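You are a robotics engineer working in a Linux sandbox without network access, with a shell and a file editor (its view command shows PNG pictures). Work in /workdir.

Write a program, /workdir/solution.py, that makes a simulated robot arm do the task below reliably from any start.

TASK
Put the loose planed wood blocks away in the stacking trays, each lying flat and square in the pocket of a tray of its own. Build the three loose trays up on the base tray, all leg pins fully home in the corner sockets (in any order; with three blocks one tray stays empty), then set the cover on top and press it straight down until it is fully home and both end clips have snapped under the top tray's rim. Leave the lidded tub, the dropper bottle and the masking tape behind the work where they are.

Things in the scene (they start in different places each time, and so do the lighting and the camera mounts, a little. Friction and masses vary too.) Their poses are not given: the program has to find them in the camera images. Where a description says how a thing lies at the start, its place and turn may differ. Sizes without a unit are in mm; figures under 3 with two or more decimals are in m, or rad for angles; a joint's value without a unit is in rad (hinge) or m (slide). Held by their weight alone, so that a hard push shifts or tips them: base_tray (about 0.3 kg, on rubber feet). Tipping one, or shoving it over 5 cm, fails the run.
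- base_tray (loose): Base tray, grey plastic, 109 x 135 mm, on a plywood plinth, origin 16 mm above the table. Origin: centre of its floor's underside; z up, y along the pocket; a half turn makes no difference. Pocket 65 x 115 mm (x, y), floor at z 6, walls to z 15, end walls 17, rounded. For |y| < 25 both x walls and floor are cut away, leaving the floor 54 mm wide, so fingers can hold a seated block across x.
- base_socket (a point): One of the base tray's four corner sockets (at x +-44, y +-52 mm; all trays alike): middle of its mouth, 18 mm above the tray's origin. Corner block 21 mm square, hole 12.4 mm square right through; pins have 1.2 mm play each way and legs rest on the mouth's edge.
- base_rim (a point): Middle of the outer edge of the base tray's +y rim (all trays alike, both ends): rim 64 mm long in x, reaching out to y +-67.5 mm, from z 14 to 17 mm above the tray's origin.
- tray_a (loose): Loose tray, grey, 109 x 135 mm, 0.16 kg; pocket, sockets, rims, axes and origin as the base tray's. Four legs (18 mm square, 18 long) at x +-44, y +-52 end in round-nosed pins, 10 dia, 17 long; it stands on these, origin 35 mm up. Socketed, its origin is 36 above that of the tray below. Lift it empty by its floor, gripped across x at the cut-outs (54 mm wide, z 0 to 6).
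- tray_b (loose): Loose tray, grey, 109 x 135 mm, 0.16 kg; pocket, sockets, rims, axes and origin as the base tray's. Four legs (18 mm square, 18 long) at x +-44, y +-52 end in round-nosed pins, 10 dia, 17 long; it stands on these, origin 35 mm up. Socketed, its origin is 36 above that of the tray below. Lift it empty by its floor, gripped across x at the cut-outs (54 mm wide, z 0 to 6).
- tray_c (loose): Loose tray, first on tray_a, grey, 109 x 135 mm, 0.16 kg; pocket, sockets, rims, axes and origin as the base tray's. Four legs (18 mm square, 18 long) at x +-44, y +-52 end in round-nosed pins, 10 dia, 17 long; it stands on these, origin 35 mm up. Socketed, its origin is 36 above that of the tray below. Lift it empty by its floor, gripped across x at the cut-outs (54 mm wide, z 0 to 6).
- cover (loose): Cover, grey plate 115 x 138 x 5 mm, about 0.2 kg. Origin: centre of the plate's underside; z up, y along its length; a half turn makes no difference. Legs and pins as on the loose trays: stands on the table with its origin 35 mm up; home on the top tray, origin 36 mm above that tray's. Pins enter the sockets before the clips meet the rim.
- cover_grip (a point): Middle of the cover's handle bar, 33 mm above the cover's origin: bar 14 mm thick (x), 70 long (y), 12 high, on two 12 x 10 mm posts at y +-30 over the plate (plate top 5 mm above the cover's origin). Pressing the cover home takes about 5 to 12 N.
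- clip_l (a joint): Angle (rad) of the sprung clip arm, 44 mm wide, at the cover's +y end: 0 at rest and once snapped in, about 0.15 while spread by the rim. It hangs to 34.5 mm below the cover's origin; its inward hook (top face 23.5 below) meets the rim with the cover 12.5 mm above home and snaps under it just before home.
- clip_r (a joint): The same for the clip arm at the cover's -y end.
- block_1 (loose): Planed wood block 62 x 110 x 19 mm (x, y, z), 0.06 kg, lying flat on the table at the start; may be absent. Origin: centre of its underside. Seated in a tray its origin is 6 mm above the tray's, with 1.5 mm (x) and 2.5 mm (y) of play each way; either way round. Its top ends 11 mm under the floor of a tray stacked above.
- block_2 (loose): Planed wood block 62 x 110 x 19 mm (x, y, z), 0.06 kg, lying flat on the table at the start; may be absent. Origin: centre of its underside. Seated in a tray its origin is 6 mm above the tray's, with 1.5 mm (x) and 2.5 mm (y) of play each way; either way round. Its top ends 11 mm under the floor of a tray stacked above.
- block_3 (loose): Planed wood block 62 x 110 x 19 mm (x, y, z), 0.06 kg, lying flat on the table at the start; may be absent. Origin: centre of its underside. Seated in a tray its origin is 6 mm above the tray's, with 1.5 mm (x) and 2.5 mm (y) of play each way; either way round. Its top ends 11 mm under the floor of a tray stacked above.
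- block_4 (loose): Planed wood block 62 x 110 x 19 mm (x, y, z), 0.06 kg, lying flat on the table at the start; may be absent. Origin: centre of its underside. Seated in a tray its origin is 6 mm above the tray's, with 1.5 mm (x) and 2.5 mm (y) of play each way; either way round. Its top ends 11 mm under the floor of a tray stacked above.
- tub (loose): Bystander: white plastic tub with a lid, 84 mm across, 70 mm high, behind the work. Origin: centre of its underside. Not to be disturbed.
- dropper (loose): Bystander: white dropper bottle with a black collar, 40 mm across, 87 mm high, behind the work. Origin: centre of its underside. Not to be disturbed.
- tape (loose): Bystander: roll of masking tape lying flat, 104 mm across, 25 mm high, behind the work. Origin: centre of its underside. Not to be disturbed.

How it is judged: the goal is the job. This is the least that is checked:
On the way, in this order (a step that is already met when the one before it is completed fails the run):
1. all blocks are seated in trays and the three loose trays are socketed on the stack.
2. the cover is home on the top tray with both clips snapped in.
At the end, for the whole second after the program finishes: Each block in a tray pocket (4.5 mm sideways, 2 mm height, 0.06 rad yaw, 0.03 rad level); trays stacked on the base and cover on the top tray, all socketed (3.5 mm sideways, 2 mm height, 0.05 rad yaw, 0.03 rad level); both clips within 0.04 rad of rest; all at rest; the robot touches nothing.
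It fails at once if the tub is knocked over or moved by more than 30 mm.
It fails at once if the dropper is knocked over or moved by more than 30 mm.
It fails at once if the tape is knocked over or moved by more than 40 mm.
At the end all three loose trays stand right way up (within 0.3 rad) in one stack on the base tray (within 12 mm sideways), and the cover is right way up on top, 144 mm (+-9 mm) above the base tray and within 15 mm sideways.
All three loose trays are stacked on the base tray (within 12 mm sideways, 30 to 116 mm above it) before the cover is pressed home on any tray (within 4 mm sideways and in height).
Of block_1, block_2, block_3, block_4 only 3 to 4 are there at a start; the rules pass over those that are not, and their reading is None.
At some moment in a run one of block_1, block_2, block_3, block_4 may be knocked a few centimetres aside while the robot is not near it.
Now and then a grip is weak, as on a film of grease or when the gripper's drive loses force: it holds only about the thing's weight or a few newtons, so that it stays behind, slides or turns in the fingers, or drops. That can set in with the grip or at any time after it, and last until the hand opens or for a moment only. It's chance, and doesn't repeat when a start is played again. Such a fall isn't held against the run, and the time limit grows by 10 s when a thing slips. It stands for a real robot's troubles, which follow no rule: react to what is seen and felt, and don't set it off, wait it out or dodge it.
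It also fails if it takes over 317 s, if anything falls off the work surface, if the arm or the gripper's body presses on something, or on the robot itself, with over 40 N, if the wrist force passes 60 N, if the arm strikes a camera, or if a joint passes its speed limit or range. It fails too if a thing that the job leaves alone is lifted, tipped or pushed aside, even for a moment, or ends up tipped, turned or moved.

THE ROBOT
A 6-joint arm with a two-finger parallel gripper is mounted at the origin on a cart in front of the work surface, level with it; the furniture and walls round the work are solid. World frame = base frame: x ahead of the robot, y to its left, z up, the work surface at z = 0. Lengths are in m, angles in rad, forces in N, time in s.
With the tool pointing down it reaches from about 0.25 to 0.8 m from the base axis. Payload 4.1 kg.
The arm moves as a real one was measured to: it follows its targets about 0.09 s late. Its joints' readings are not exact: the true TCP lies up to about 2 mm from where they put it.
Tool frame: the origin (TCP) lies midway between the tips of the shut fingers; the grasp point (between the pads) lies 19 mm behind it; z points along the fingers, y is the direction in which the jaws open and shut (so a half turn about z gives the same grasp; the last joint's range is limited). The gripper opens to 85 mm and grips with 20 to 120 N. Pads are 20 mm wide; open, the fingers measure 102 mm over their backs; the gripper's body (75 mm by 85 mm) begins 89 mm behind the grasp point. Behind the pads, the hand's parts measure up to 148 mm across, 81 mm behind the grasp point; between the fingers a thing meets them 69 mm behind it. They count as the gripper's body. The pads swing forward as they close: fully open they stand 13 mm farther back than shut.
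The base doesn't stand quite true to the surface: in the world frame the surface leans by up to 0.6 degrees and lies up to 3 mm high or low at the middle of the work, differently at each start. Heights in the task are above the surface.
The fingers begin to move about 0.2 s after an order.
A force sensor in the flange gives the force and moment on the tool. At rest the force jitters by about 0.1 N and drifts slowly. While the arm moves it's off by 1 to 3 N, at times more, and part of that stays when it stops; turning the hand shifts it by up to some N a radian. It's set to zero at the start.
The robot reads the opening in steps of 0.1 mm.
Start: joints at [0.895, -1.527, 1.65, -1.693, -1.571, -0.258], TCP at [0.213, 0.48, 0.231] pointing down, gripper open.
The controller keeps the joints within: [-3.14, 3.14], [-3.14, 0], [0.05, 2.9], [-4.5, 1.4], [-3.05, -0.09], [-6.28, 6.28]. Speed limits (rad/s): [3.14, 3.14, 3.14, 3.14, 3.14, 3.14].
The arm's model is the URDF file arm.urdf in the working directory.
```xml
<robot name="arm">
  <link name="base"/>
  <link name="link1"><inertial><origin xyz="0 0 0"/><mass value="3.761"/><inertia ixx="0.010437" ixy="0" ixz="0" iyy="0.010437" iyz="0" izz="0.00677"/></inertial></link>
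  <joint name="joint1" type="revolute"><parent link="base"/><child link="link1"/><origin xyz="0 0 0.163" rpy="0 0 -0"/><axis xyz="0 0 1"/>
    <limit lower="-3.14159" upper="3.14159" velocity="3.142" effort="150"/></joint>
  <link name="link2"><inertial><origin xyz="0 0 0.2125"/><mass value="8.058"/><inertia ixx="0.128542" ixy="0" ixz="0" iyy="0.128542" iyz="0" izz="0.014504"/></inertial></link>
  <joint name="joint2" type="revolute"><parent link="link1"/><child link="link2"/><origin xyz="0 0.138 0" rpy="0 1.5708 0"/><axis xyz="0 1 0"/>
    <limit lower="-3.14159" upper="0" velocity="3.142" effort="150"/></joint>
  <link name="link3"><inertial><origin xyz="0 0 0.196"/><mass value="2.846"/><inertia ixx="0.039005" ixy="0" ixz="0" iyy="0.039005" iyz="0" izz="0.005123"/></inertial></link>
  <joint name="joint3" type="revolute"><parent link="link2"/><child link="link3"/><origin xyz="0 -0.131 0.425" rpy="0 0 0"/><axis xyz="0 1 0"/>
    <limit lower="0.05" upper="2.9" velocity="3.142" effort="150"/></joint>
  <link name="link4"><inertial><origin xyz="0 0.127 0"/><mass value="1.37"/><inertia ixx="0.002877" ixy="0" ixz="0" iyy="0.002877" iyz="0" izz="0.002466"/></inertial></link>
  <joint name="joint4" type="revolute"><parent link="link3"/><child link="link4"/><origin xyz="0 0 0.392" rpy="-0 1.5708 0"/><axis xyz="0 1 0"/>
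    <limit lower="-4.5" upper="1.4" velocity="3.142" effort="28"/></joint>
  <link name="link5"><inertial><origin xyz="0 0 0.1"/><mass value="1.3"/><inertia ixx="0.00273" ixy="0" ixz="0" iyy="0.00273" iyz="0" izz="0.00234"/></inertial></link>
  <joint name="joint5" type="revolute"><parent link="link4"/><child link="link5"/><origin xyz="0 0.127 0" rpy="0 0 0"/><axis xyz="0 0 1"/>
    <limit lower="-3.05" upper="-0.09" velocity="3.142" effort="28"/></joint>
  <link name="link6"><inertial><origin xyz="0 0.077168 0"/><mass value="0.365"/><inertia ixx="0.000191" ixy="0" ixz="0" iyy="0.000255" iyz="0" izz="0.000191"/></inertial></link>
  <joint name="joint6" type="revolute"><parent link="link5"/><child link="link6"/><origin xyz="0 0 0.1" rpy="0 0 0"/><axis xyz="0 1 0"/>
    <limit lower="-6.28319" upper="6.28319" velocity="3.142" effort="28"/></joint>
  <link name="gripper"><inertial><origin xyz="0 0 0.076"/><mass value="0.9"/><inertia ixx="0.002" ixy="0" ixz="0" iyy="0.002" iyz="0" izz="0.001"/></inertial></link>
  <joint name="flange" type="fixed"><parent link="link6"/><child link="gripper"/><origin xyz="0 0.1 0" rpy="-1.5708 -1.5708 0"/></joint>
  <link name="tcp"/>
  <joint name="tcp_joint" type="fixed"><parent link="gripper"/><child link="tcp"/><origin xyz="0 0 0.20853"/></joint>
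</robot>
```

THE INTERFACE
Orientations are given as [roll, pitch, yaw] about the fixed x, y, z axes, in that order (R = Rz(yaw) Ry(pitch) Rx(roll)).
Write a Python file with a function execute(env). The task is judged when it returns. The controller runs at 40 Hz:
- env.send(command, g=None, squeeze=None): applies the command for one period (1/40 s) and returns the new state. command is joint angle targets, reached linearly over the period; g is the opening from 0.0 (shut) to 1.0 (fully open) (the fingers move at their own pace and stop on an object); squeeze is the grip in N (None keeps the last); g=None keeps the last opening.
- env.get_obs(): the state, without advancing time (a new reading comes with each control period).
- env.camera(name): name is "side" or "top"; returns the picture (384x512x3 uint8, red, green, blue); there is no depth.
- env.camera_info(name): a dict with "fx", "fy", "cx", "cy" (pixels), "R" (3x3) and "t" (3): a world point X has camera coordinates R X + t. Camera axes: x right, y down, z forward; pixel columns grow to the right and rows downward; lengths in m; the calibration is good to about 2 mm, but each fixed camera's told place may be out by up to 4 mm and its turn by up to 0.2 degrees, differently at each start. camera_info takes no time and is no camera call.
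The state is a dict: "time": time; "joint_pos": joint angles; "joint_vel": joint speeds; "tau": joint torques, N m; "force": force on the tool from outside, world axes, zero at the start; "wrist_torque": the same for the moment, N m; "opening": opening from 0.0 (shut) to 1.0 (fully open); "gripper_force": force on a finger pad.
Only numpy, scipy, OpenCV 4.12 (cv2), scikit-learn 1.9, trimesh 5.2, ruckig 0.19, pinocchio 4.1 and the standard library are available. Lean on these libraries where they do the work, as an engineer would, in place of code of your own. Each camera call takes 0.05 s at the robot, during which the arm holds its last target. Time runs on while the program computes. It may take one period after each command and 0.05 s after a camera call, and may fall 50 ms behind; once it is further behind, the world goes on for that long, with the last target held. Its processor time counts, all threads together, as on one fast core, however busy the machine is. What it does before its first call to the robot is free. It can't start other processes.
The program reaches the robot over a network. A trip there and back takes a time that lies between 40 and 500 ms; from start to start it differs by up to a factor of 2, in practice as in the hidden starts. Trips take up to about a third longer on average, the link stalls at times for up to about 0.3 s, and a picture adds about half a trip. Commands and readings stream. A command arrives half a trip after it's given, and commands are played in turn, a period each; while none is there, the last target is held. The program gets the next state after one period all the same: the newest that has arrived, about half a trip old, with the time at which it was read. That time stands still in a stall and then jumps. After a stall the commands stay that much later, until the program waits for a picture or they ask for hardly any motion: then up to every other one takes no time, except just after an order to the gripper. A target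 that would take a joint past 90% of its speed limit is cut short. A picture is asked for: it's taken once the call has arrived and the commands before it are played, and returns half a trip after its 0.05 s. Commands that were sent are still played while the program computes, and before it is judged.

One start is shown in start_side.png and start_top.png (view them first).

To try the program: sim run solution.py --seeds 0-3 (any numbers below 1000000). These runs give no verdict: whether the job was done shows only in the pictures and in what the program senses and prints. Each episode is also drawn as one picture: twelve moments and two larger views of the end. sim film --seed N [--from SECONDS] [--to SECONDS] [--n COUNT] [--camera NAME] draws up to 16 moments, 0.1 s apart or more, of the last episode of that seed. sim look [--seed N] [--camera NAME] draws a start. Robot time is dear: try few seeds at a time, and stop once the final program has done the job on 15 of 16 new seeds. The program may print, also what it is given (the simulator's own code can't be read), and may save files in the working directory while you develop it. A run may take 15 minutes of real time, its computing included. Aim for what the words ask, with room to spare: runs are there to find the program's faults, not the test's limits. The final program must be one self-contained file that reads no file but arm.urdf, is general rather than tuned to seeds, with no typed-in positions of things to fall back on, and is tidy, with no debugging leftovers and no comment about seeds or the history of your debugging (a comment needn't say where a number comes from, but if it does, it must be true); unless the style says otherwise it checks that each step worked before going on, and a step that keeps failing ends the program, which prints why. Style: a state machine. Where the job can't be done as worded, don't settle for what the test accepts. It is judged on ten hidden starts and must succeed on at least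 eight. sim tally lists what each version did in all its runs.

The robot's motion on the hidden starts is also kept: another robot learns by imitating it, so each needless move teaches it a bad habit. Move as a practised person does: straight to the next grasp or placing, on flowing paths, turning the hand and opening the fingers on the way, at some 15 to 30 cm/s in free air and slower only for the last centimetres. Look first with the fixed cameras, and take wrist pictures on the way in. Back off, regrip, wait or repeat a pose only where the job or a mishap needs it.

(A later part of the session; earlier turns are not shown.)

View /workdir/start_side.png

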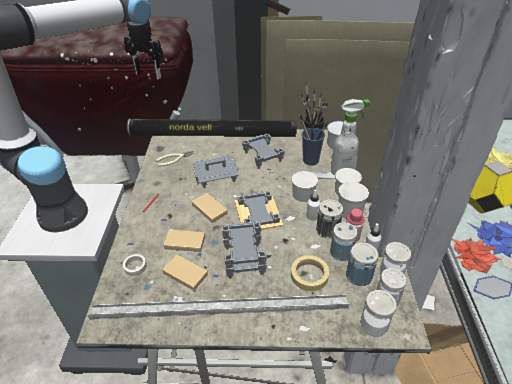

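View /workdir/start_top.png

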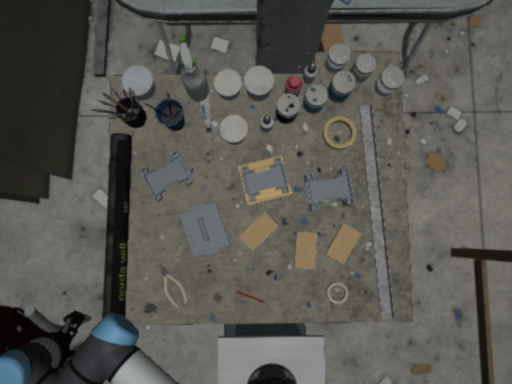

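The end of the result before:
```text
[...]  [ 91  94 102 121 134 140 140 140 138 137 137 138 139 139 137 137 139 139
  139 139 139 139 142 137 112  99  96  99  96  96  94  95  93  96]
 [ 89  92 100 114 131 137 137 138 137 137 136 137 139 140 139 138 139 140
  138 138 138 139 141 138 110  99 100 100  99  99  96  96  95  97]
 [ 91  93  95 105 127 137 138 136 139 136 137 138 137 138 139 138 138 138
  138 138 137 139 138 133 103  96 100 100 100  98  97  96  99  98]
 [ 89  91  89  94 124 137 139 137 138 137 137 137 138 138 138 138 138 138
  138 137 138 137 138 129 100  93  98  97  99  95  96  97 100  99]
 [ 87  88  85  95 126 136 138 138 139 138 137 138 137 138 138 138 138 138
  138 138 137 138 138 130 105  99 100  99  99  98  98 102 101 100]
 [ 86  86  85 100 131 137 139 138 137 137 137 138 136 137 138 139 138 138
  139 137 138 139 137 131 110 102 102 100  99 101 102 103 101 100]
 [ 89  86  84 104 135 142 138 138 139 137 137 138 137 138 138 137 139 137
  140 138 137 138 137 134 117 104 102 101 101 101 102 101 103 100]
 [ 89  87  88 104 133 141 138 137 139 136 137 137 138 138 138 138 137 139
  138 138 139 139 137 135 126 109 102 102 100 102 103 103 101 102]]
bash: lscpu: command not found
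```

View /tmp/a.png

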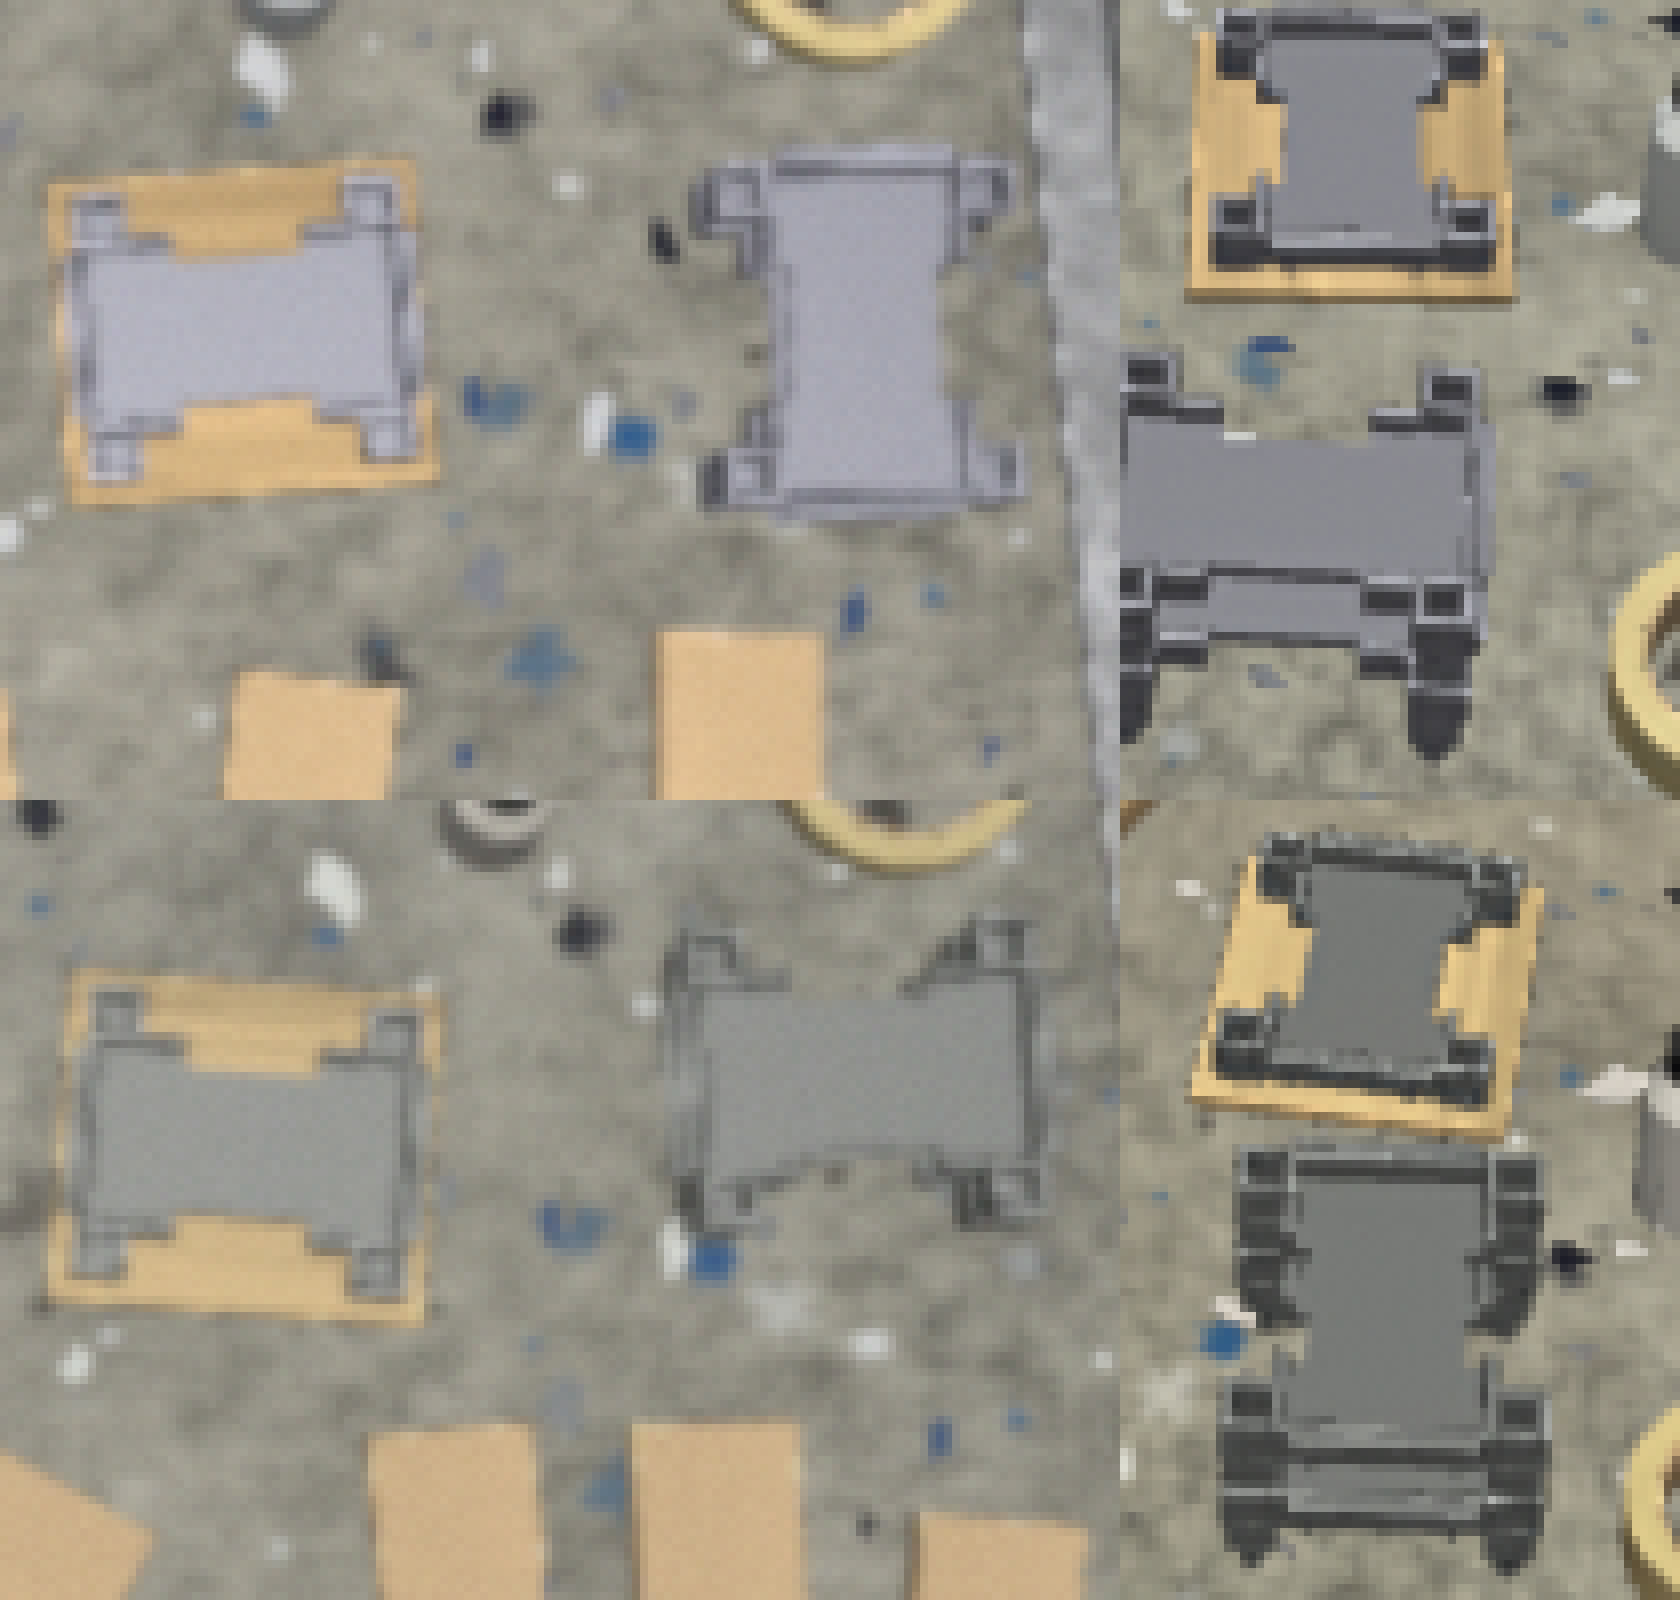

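```bash
cd /workdir; cat > dev/vis.py <<'E'
import itertools
from dataclasses import dataclass, field
import cv2
import numpy as np
from scipy.optimize import least_squares
from scipy.spatial.transform import Rotation

cv2.setNumThreads(1)
MM = 1e-3
PLASTIC, WOOD, PLY, BLACK = range(4)

def pose(x=0., y=0., z=0., yaw=0.):
    T = np.eye(4)
    c, s = np.cos(yaw), np.sin(yaw)
    T[:2, :2] = [[c, -s], [s, c]]
    T[:3, 3] = x, y, z
    return T

def yaw_of(T):
    return np.arctan2(T[1, 0], T[0, 0])

def nudged(T, d):
    out = T.copy()
    out[:3, :3] = cv2.Rodrigues(np.array(d[3:], float))[0] @ T[:3, :3]
    out[:3, 3] += d[:3]
    return out

def offset(T, T0):
    return np.r_[T[:3, 3] - T0[:3, 3], Rotation.from_matrix(T[:3, :3] @ T0[:3, :3].T).as_rotvec()]

def apply(T, points):
    return points @ T[:3, :3].T + T[:3, 3]

def boxes(material, *spans):
    rows = set()
    for x0, x1, y0, y1, z0, z1 in spans:
        for sx, sy in itertools.product((1, -1), repeat=2):
            (a, b), (c, d) = sorted((sx * x0, sx * x1)), sorted((sy * y0, sy * y1))
            rows.add((a * MM, c * MM, z0 * MM, b * MM, d * MM, z1 * MM, material))
    return np.array(sorted(rows))

G=dict(wx=36.,wy=61.,px=60.,py=70.,pz=-12.,clip=73.,clip0=69.)
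def build(G):
    wx,wy=G['wx'],G['wy']
    FRAME = boxes(PLASTIC, (-27, 27, -25, 25, 0, 6), (-32.5, 32.5, 25, 57.5, 0, 6), (32.5, wx, 25, 57.5, 0, 15),
              (-33.5, 33.5, 57.5, wy, 0, 17), (-32, 32, wy, 67.5, 14, 17),
              (33.5, 37.8, 41.5, 62.5, 0, 18), (50.2, 54.5, 41.5, 62.5, 0, 18),
              (37.8, 50.2, 41.5, 45.8, 0, 18), (37.8, 50.2, 58.2, 62.5, 0, 18))
    LEGS = boxes(PLASTIC, (35, 53, 43, 61, -18, 0), (39.8, 48.2, 47.8, 56.2, -33.5, -18))
    return dict(
    block=boxes(WOOD, (-31, 31, -55, 55, 0, 19)),
    tray=np.vstack([FRAME, LEGS]),
    base=np.vstack([FRAME, boxes(PLY, (-G['px'], G['px'], -G['py'], G['py'], G['pz'], 0))]),
    cover=np.vstack([LEGS, boxes(PLASTIC, (-57.5, 57.5, -69, 69, 0, 5), (-7, 7, -35, 35, 27, 39), (-6, 6, 25, 35, 5, 27),
                                 (-22, 22, G['clip0'], G['clip'], -34.5, 5))]))
SHAPES=build(G)
SHAPES['pair']=np.vstack([SHAPES['tray'],SHAPES['tray']-[0,0,.036,0,0,.036,0]])
CORNERS = np.array(list(itertools.product((0, 3), (1, 4), (2, 5))))

class Camera:
    def __init__(self, name, info):
        self.name = name
        self.f = np.array([info['fx'], info['fy']])
        self.c = np.array([info['cx'], info['cy']])
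        self.R = np.array(info['R'])
        self.centre = -self.R.T @ np.array(info['t'])
        self.blur = dict(top=.8, side=.35)[name]
        self.k = dict(top=0., side=0.)[name]

    def project(self, points):
        p = (points - self.centre) @ self.R.T
        n = p[..., :2] / p[..., 2:]
        return n * (1 + self.k * (n * n).sum(-1, keepdims=True)) * self.f + self.c

    def rays(self, uv):
        d = n = (uv - self.c) / self.f
        for _ in range(2):
            n = d / (1 + self.k * (n * n).sum(-1, keepdims=True))
        return n @ self.R[:2] + self.R[2]

    def on_level(self, uv, z):
        ray = self.rays(np.asarray(uv, float))
        return self.centre + ray * (z - self.centre[2]) / ray[..., 2:]

    def window(self, shape, T, margin):
        uv = self.project(apply(T, shape[:, CORNERS].reshape(-1, 3)))
        lo = np.clip(np.floor(uv.min(0)) - margin, 0, [508, 380]).astype(int)
        hi = np.clip(np.ceil(uv.max(0)) + margin + 1, lo + 4, [512, 384]).astype(int)
        return lo, hi

SS = 3
class Canvas:
    def __init__(self, cam, lo, hi, ss=SS):
        self.cam, self.lo, self.ss = cam, lo, ss
        self.size = tuple(hi - lo)
        self.crop = np.s_[lo[1]:hi[1], lo[0]:hi[0]]
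        uv = np.stack(np.meshgrid(np.arange(lo[0] - 1., hi[0] + 1), np.arange(lo[1] - 1., hi[1] + 1)), -1)
        rays = cam.rays(uv).astype(np.float32)
        self.pixel_rays = rays[1:-1, 1:-1]
        self.rays = np.ascontiguousarray(cv2.resize(rays, None, fx=ss, fy=ss)[ss:-ss, ss:-ss])

    def blank(self):
        return np.full(self.rays.shape[:2], 9, np.float32), np.zeros(self.rays.shape[:2], np.uint8)

    def draw(self, shape, T, depth, shade_id, first):
        cam = self.cam
        uv = (cam.project(apply(T, shape[:, CORNERS])) - self.lo + .5) * self.ss
        lo = np.maximum(uv.min(1).astype(int) - 1, 0)
        hi = np.minimum(uv.max(1).astype(int) + 2, depth.shape[::-1])
        seen = np.flatnonzero((hi > lo).all(1))
        if not len(seen):
            return
        eye = (cam.centre - T[:3, 3]) @ T[:3, :3]
        local = T[:3, :3].T.astype(np.float32) @ self.rays.reshape(-1, 3).T
        inverse = (1 / (local + np.float32(1e-9))).reshape(3, *depth.shape)
        near, far = ((shape[:, i:i + 3] - eye).astype(np.float32)[..., None, None] for i in (0, 3))
        for i in seen:
            part = np.s_[lo[i, 1]:hi[i, 1], lo[i, 0]:hi[i, 0]]
            inv = inverse[:, part[0], part[1]]
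            a, b = near[i] * inv, far[i] * inv
            entries = np.minimum(a, b)
            entry = entries.max(0)
            hit = (entry < np.maximum(a, b).min(0)) & (entry < depth[part])
            np.copyto(depth[part], entry, where=hit)
            np.copyto(shade_id[part], (entries[2] == entry) + np.uint8(first + 2 * shape[i, 6]), where=hit)

    def soften(self, fine, blur):
        return cv2.GaussianBlur(cv2.resize(fine, self.size, interpolation=cv2.INTER_AREA), (0, 0), blur)

NID=9
class Match:
    """One body against one picture."""
    def __init__(self, cam, image, plate, shape, T, others=(), margin=6, ss=SS):
        self.cam, self.shape = cam, shape
        self.canvas = c = Canvas(cam, *cam.window(shape, T, margin), ss)
        self.image, self.plate = image[c.crop].astype(np.float32), plate[c.crop].astype(np.float32)
        self.fine_plate = cv2.resize(self.plate, None, fx=ss, fy=ss)
        self.depth, self.ids = c.blank()
        for s, P in others:
            c.draw(s, P, self.depth, self.ids, 1)
        self.weight = np.ones(self.image.shape[:2], np.float32)

    def linearise(self, T, extra_blur=0.):
        c, cam = self.canvas, self.cam
        depth, ids = self.depth.copy(), self.ids.copy()
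        c.draw(self.shape, T, depth, ids, 1)
        mine = depth < self.depth
        blur = np.hypot(cam.blur, extra_blur)
        smooth = (lambda a: cv2.GaussianBlur(a, (0, 0), extra_blur)) if extra_blur else (lambda a: a)
        image, plate = smooth(self.image), smooth(self.plate)
        present = np.flatnonzero(np.bincount(ids.ravel(), minlength=NID)[1:]) + 1
        cover = np.stack([c.soften((ids == i).astype(np.float32), blur) for i in present], -1)
        own = c.soften(mine.astype(np.float32), blur)
        near = cv2.dilate(own, np.ones((3, 3))) > .05
        A = cover[near]
        target = (image - plate * (1 - cover.sum(-1, keepdims=True)))[near]
        # prior: side = .47 top
        ridge = [np.eye(len(present)) * 1e-2]
        for j, i in enumerate(present):
            if i % 2 == 1 and i + 1 in present:
                row = np.zeros((1, len(present))); row[0, j], row[0, j + 1] = 2, -2 * .47
                ridge.append(row)
        ridge = np.vstack(ridge)
        w = np.ones(len(A))
        for _ in range(2):
            Aw = A.T * w
            colours = np.linalg.solve(Aw @ A + ridge.T @ ridge, Aw @ target)
            residual = target - A @ colours
            err = (residual ** 2).mean(1)
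            w = 1 / (1 + err / 15 ** 2)
        palette = np.zeros((NID, 3), np.float32)
        palette[present] = colours
        fine = np.where((ids == 0)[..., None], self.fine_plate, palette[ids])
        grads = []
        for a, b in ((np.s_[:, :-1], np.s_[:, 1:]), (np.s_[:-1], np.s_[1:])):
            owned = np.where(depth[a] < depth[b], mine[a], mine[b]) & (ids[a] != ids[b])
            step = (fine[b] - fine[a]) * owned[..., None]
            g = np.zeros_like(fine)
            g[a] += step; g[b] += step
            grads.append(c.soften(g, blur)[near] * (c.ss / 2))
        wide = max(blur, 1.)
        z = (c.soften(depth * mine, wide) / (c.soften(mine.astype(np.float32), wide) + 1e-9))[near]
        z = np.where(z > .1, z, np.linalg.norm(T[:3, 3] - cam.centre))
        ray = c.pixel_rays[near]
        arm = cam.centre + ray * z[:, None] - T[:3, 3]
        J = 0
        for axis, g in enumerate(grads):
            flow = (cam.R[axis] - (ray @ cam.R[axis])[:, None] * cam.R[2]) * (cam.f[axis] / z)[:, None]
            J = J - g[:, :, None] * np.hstack([flow, np.cross(arm, flow)])[:, None]
        J = J.reshape(-1, 6)
        Jw = J.T * np.repeat(w, 3) / 25 ** 2
        self.palette, self.err, self.near = palette, err, near
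        self.pred = cover @ colours + plate * (1 - cover.sum(-1, keepdims=True))
        self.cost = np.log1p(err / 15 ** 2).sum()
        self.gain = np.log1p(((image - plate)[near] ** 2).mean(1) / 15 ** 2).sum() - self.cost
        return Jw @ J, Jw @ residual.ravel()

def fit(matches, T0, sigma, blurs=(1.5, 1., 0, 0, 0), T=None):
    T = T0 if T is None else T
    prior = np.diag(1 / np.square(sigma))
    for blur in blurs:
        terms = [m.linearise(T, blur) for m in matches]
        H = sum(t[0] for t in terms) + prior
        T = nudged(T, np.linalg.solve(H, sum(t[1] for t in terms) - prior @ offset(T, T0)))
    return T, np.linalg.inv(H)

CELL = .004
XS, YS = np.arange(.2, .85, CELL), np.arange(-.4, .56, CELL)
GRID = np.stack(np.meshgrid(XS, YS, indexing='ij'), -1)
def rectify(cam, image, z):
    uv = cam.project(np.dstack([GRID, np.full(GRID.shape[:2], z)])).astype(np.float32)
    return cv2.remap(image, uv, None, cv2.INTER_LINEAR)

YAWS = np.arange(24) * np.pi / 24
def stencil(shape, yaw):
    n = 26
    p = np.stack(np.meshgrid(*[np.arange(-n, n + 1) * CELL] * 2, indexing='ij'), -1) @ pose(yaw=yaw)[:2, :2]
    s = shape[shape[:, 6] != PLY]
    gap = np.maximum(s[:, None, None, :2] - p, p - s[:, None, None, 3:5]).max(-1).min(0)
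    inside, ring = gap < 0, (gap > .002) & (gap < .014)
    return (inside / inside.sum() - ring / ring.sum()).astype(np.float32)
STENCILS = {k: [stencil(SHAPES[k], a) for a in YAWS] for k in ('block', 'tray', 'cover')}

def search(evidence, kind, count, apart):
    scores = np.stack([cv2.filter2D(evidence, -1, s) for s in STENCILS[kind]])
    best, turn = scores.max(0), scores.argmax(0)
    out = []
    for _ in range(count):
        i = np.unravel_index(best.argmax(), best.shape)
        out.append((best[i], *GRID[i], YAWS[turn[i]]))
        best[np.linalg.norm(GRID - GRID[i], axis=-1) < apart] = -1
    return out

def cues(cam, image):
    im = cv2.GaussianBlur(image.astype(np.float32), (0, 0), .6) + 1
    light = im.mean(-1)
    warmth = (im[..., 0] - im[..., 2]) / light
    mid = np.s_[40:120, 50:190]
    w0, l0 = (np.median(rectify(cam, a, 0)[mid]) for a in (warmth, light))
    wood = np.clip((warmth - w0 - .12) / .1, 0, 1) * np.clip((light / l0 - .85) / .15, 0, 1)
    grey = np.maximum(np.clip((w0 - warmth - .02) / .05, 0, 1), np.clip((.8 - light / l0) / .2, 0, 1) * (warmth < w0 + .1))
    grey *= (light > .25 * l0) * (light < 1.45 * l0)
    return wood.astype(np.float32), grey.astype(np.float32)
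E
cat > dev/t1.py <<'E'
import sys,pickle,time; sys.path.insert(0,'dev')
from vis import *
out=[]
for i in range(20):
    d=pickle.load(open(f'data/c{i}.pkl','rb'))
    cams=[Camera(n,d[n+'_info']) for n in ('top','side')]
    t=time.time()
    cu=[cues(c,d[c.name][0]) for c in cams]
    ev=lambda k,z:sum(rectify(c,e[k],z) for c,e in zip(cams,cu))/2
    f=lambda L:' '.join('%.2f(%.2f %.2f)'%l[:3] for l in L)
    print(i,'blk',f(search(rectify(cams[0],cu[0][0],.019),'block',6,.05)))
    print('  base',f(search(ev(1,.022)-ev(0,.016),'tray',2,.08)),'| tray',f(search(ev(1,.043),'tray',4,.08)))
    print('  pair',f(search(ev(1,.079),'tray',3,.08)),'| cov',f(search(ev(1,.04),'cover',3,.08)),round(time.time()-t,2))
    if i in(2,8,17,9): out.append(np.vstack([ev(0,.019),rectify(cams[0],cu[0][1],.04),rectify(cams[1],cu[1][1],.04)]))
cv2.imwrite('/tmp/a.png',cv2.resize(np.hstack(out)*255,None,fx=2,fy=2))
E
python dev/t1.py
```

View /tmp/a.png

```text
0 blk 1.00(0.42 -0.23) 0.97(0.45 -0.12) 0.96(0.44 0.14) 0.95(0.42 0.02) 0.44(0.56 0.03) 0.40(0.65 0.09)
  base 1.26(0.61 0.06) 0.63(0.63 -0.13) | tray 0.68(0.63 -0.13) 0.60(0.61 0.06) 0.57(0.43 0.29) 0.52(0.85 0.29)
  pair 0.62(0.43 0.29) 0.50(0.60 0.06) 0.47(0.84 -0.09) | cov 0.75(0.60 0.30) 0.66(0.63 -0.13) 0.61(0.43 0.29) 0.55
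1 blk 0.96(0.37 -0.23) 0.96(0.45 0.12) 0.95(0.44 -0.00) 0.94(0.50 -0.23) 0.44(0.59 0.09) 0.41(0.67 0.03)
  base 1.14(0.63 0.06) 0.64(0.49 0.33) | tray 0.76(0.48 0.32) 0.73(0.63 0.05) 0.56(0.67 0.24) 0.49(0.85 0.29)
  pair 0.57(0.67 0.24) 0.56(0.48 0.32) 0.50(0.62 0.06) | cov 0.78(0.59 -0.14) 0.63(0.48 0.33) 0.62(0.67 0.24) 0.52
2 blk 0.97(0.44 -0.23) 0.94(0.47 0.04) 0.94(0.43 -0.13) 0.47(0.60 0.06) 0.42(0.69 0.00) 0.38(0.49 -0.23)
  base 1.20(0.64 0.04) 0.67(0.58 -0.16) | tray 0.77(0.58 -0.16) 0.73(0.64 0.03) 0.59(0.61 0.22) 0.52(0.85 0.29)
  pair 0.58(0.60 0.21) 0.53(0.58 -0.18) 0.51(0.85 0.28) | cov 0.80(0.44 0.21) 0.58(0.58 -0.15) 0.58(0.64 0.02) 0.53
3 blk 0.99(0.45 -0.18) 0.96(0.44 -0.02) 0.95(0.43 0.12) 0.43(0.57 -0.02) 0.39(0.50 -0.18) 0.39(0.68 0.02)
  base 1.31(0.62 0.00) 0.70(0.66 0.21) | tray 0.78(0.65 0.20) 0.70(0.62 0.00) 0.66(0.61 -0.22) 0.52(0.85 0.29)
  pair 0.71(0.61 -0.22) 0.54(0.65 0.20) 0.54(0.62 0.00) | cov 0.77(0.46 0.31) 0.67(0.65 0.21) 0.64(0.62 -0.22) 0.52
4 blk 0.99(0.43 -0.01) 0.98(0.50 -0.23) 0.95(0.44 0.11) 0.93(0.42 -0.13) 0.44(0.59 0.11) 0.42(0.67 0.05)
  base 1.32(0.63 0.08) 0.72(0.62 -0.16) | tray 0.77(0.62 -0.16) 0.62(0.63 0.08) 0.54(0.46 0.25) 0.49(0.85 0.29)
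  pair 0.62(0.46 0.25) 0.55(0.61 -0.16) 0.50(0.62 0.08) | cov 0.81(0.64 0.28) 0.67(0.61 -0.16) 0.59(0.46 0.25) 0.57
5 blk 0.95(0.46 -0.24) 0.95(0.42 -0.01) 0.93(0.40 0.16) 0.44(0.56 -0.00) 0.41(0.64 0.04) 0.38(0.42 0.11)
  base 1.16(0.60 0.02) 0.63(0.66 0.20) | tray 0.74(0.66 0.20) 0.67(0.60 0.01) 0.54(0.54 -0.14) 0.47(0.50 0.31)
  pair 0.57(0.65 0.19) 0.57(0.53 -0.13) 0.47(0.20 0.14) | cov 0.82(0.50 0.27) 0.64(0.66 0.20) 0.61(0.54 -0.14) 0.57
6 blk 0.95(0.42 0.13) 0.94(0.44 -0.16) 0.94(0.48 -0.02) 0.39(0.57 0.01) 0.37(0.47 0.16) 0.36(0.48 0.03)
  base 1.12(0.62 0.04) 0.58(0.85 0.29) | tray 0.81(0.62 0.03) 0.71(0.58 0.21) 0.56(0.85 0.29) 0.52(0.59 -0.19)
  pair 0.56(0.62 0.03) 0.56(0.58 0.20) 0.53(0.59 -0.18) | cov 0.72(0.44 0.31) 0.65(0.58 0.21) 0.62(0.62 0.03) 0.55
7 blk 0.96(0.42 -0.14) 0.95(0.44 -0.24) 0.95(0.51 -0.04) 0.94(0.41 0.13) 0.44(0.52 0.14) 0.43(0.61 0.10)
  base 1.19(0.56 0.12) 0.63(0.62 0.30) | tray 0.77(0.62 0.29) 0.72(0.56 0.12) 0.63(0.62 -0.20) 0.46(0.85 0.29)
  pair 0.69(0.61 -0.18) 0.57(0.62 0.27) 0.51(0.56 0.12) | cov 0.74(0.41 0.31) 0.66(0.62 0.30) 0.60(0.56 0.12) 0.55
8 blk 0.96(0.46 -0.22) 0.95(0.54 0.10) 0.94(0.43 0.16) 0.94(0.43 -0.10) 0.40(0.61 -0.06) 0.38(0.69 -0.01)
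  base 1.15(0.66 -0.04) 0.69(0.59 -0.21) | tray 0.82(0.59 -0.21) 0.71(0.65 -0.04) 0.56(0.65 0.29) 0.50(0.85 0.29)
  pair 0.61(0.59 -0.20) 0.56(0.65 0.29) 0.51(0.66 -0.08) | cov 0.84(0.46 0.30) 0.61(0.59 -0.20) 0.60(0.65 0.30) 0.51
9 blk 0.96(0.46 0.15) 0.94(0.43 0.00) 0.94(0.44 -0.18) 0.44(0.58 0.05) 0.39(0.67 0.10) 0.38(0.48 -0.01)
  base 1.13(0.62 0.08) 0.59(0.60 0.30) | tray 0.70(0.60 0.29) 0.67(0.62 0.07) 0.59(0.42 0.29) 0.42(0.58 -0.16)
  pair 0.62(0.42 0.29) 0.54(0.62 0.02) 0.53(0.60 0.29) | cov 0.78(0.60 -0.19) 0.61(0.60 0.30) 0.58(0.42 0.30) 0.54
10 blk 0.95(0.43 0.00) 0.95(0.43 -0.25) 0.95(0.52 -0.08) 0.93(0.52 0.14) 0.43(0.60 0.04) 0.40(0.50 -0.13)
  base 1.19(0.65 0.04) 0.61(0.44 -0.32) | tray 0.79(0.65 0.04) 0.74(0.62 -0.19) 0.59(0.68 0.22) 0.51(0.85 0.28)
  pair 0.59(0.67 0.22) 0.55(0.62 -0.18) 0.48(0.65 -0.00) | cov 0.73(0.45 0.30) 0.65(0.68 0.22) 0.65(0.62 -0.18) 0.52
11 blk 0.97(0.45 -0.07) 0.97(0.48 -0.23) 0.92(0.44 0.10) 0.44(0.58 0.06) 0.41(0.66 0.00) 0.39(0.46 0.15)
  base 1.10(0.62 0.04) 0.69(0.49 0.30) | tray 0.74(0.49 0.30) 0.65(0.62 0.03) 0.57(0.60 -0.15) 0.52(0.85 0.29)
  pair 0.57(0.49 0.29) 0.56(0.60 -0.14) 0.49(0.85 -0.18) | cov 0.80(0.63 0.23) 0.63(0.60 -0.15) 0.63(0.49 0.30) 0.51
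12 blk 0.99(0.43 -0.01) 0.94(0.48 0.12) 0.94(0.43 -0.14) 0.93(0.44 -0.25) 0.42(0.56 0.04) 0.39(0.66 0.03)
  base 1.16(0.62 0.05) 0.59(0.42 -0.33) | tray 0.67(0.62 0.05) 0.66(0.67 0.25) 0.52(0.49 0.28) 0.46(0.85 0.29)
  pair 0.54(0.50 0.27) 0.54(0.67 0.24) 0.53(0.61 0.05) | cov 0.76(0.66 -0.13) 0.67(0.49 0.28) 0.60(0.67 0.26) 0.53
13 blk 0.97(0.40 -0.22) 0.95(0.40 0.12) 0.94(0.43 -0.03) 0.44(0.52 0.11) 0.41(0.62 0.09) 0.38(0.45 -0.08)
  base 1.28(0.58 0.12) 0.58(0.47 0.30) | tray 0.69(0.58 0.11) 0.67(0.56 -0.09) 0.57(0.47 0.29) 0.47(0.64 0.26)
  pair 0.63(0.47 0.29) 0.50(0.56 -0.09) 0.48(0.20 0.14) | cov 0.76(0.64 0.30) 0.70(0.55 -0.09) 0.66(0.47 0.30) 0.55
14 blk 0.96(0.43 -0.02) 0.95(0.50 0.12) 0.94(0.44 -0.24) 0.93(0.48 -0.14) 0.42(0.59 -0.02) 0.39(0.68 0.03)
  base 1.32(0.64 0.00) 0.69(0.63 -0.18) | tray 0.79(0.63 -0.18) 0.61(0.63 0.00) 0.52(0.63 0.24) 0.46(0.85 0.30)
  pair 0.67(0.63 0.25) 0.52(0.63 0.00) 0.45(0.85 -0.18) | cov 0.72(0.44 0.25) 0.63(0.64 0.26) 0.62(0.63 -0.18) 0.54
15 blk 0.96(0.41 -0.22) 0.95(0.46 0.13) 0.93(0.46 -0.06) 0.42(0.60 0.08) 0.39(0.51 -0.09) 0.38(0.69 0.05)
  base 1.24(0.65 0.08) 0.65(0.45 0.30) | tray 0.72(0.45 0.30) 0.62(0.64 0.08) 0.52(0.85 0.29) 0.50(0.66 0.26)
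  pair 0.57(0.66 0.27) 0.49(0.45 0.29) 0.48(0.64 0.08) | cov 0.74(0.64 -0.12) 0.65(0.45 0.30) 0.61(0.67 0.28) 0.53
16 blk 0.98(0.41 -0.20) 0.96(0.46 -0.07) 0.94(0.46 0.08) 0.43(0.59 0.08) 0.39(0.42 0.05) 0.39(0.37 -0.17)
  base 1.20(0.65 0.09) 0.57(0.65 -0.14) | tray 0.72(0.64 -0.14) 0.72(0.64 0.08) 0.57(0.42 0.20) 0.50(0.85 0.28)
  pair 0.64(0.42 0.20) 0.56(0.64 0.09) 0.50(0.65 -0.16) | cov 0.78(0.60 0.28) 0.62(0.64 -0.15) 0.58(0.65 0.08) 0.52
17 blk 0.99(0.46 -0.14) 0.97(0.46 -0.04) 0.95(0.48 0.13) 0.94(0.42 -0.24) 0.44(0.57 0.05) 0.38(0.37 -0.24)
  base 1.26(0.62 0.03) 0.73(0.47 0.29) | tray 0.81(0.47 0.29) 0.63(0.62 0.02) 0.60(0.64 -0.19) 0.48(0.63 0.28)
  pair 0.66(0.64 -0.18) 0.52(0.62 -0.02) 0.48(0.47 0.28) | cov 0.82(0.63 0.28) 0.65(0.47 0.29) 0.58(0.64 -0.19) 0.54
18 blk 0.98(0.50 -0.13) 0.97(0.44 -0.24) 0.95(0.48 0.13) 0.94(0.42 -0.01) 0.47(0.57 0.07) 0.42(0.65 0.01)
  base 1.18(0.61 0.04) 0.66(0.44 0.30) | tray 0.74(0.44 0.29) 0.73(0.61 0.03) 0.54(0.64 -0.13) 0.47(0.61 0.28)
  pair 0.59(0.45 0.28) 0.56(0.64 -0.13) 0.48(0.85 -0.17) | cov 0.80(0.61 0.24) 0.61(0.44 0.30) 0.56(0.64 -0.13) 0.59
19 blk 0.96(0.48 -0.21) 0.95(0.51 0.13) 0.94(0.43 0.02) 0.94(0.47 -0.10) 0.45(0.60 0.04) 0.40(0.69 0.07)
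  base 1.29(0.65 0.05) 0.67(0.40 0.23) | tray 0.77(0.40 0.23) 0.64(0.65 0.04) 0.59(0.60 0.27) 0.52(0.85 0.30)
  pair 0.63(0.60 0.27) 0.55(0.40 0.22) 0.49(0.64 0.05) | cov 0.78(0.63 -0.16) 0.66(0.60 0.27) 0.65(0.40 0.23) 0.47
[ WARN:0@12.151] global loadsave.cpp:1063 imwrite_ Unsupported depth image for selected encoder is fallbacked to CV_8U.
```

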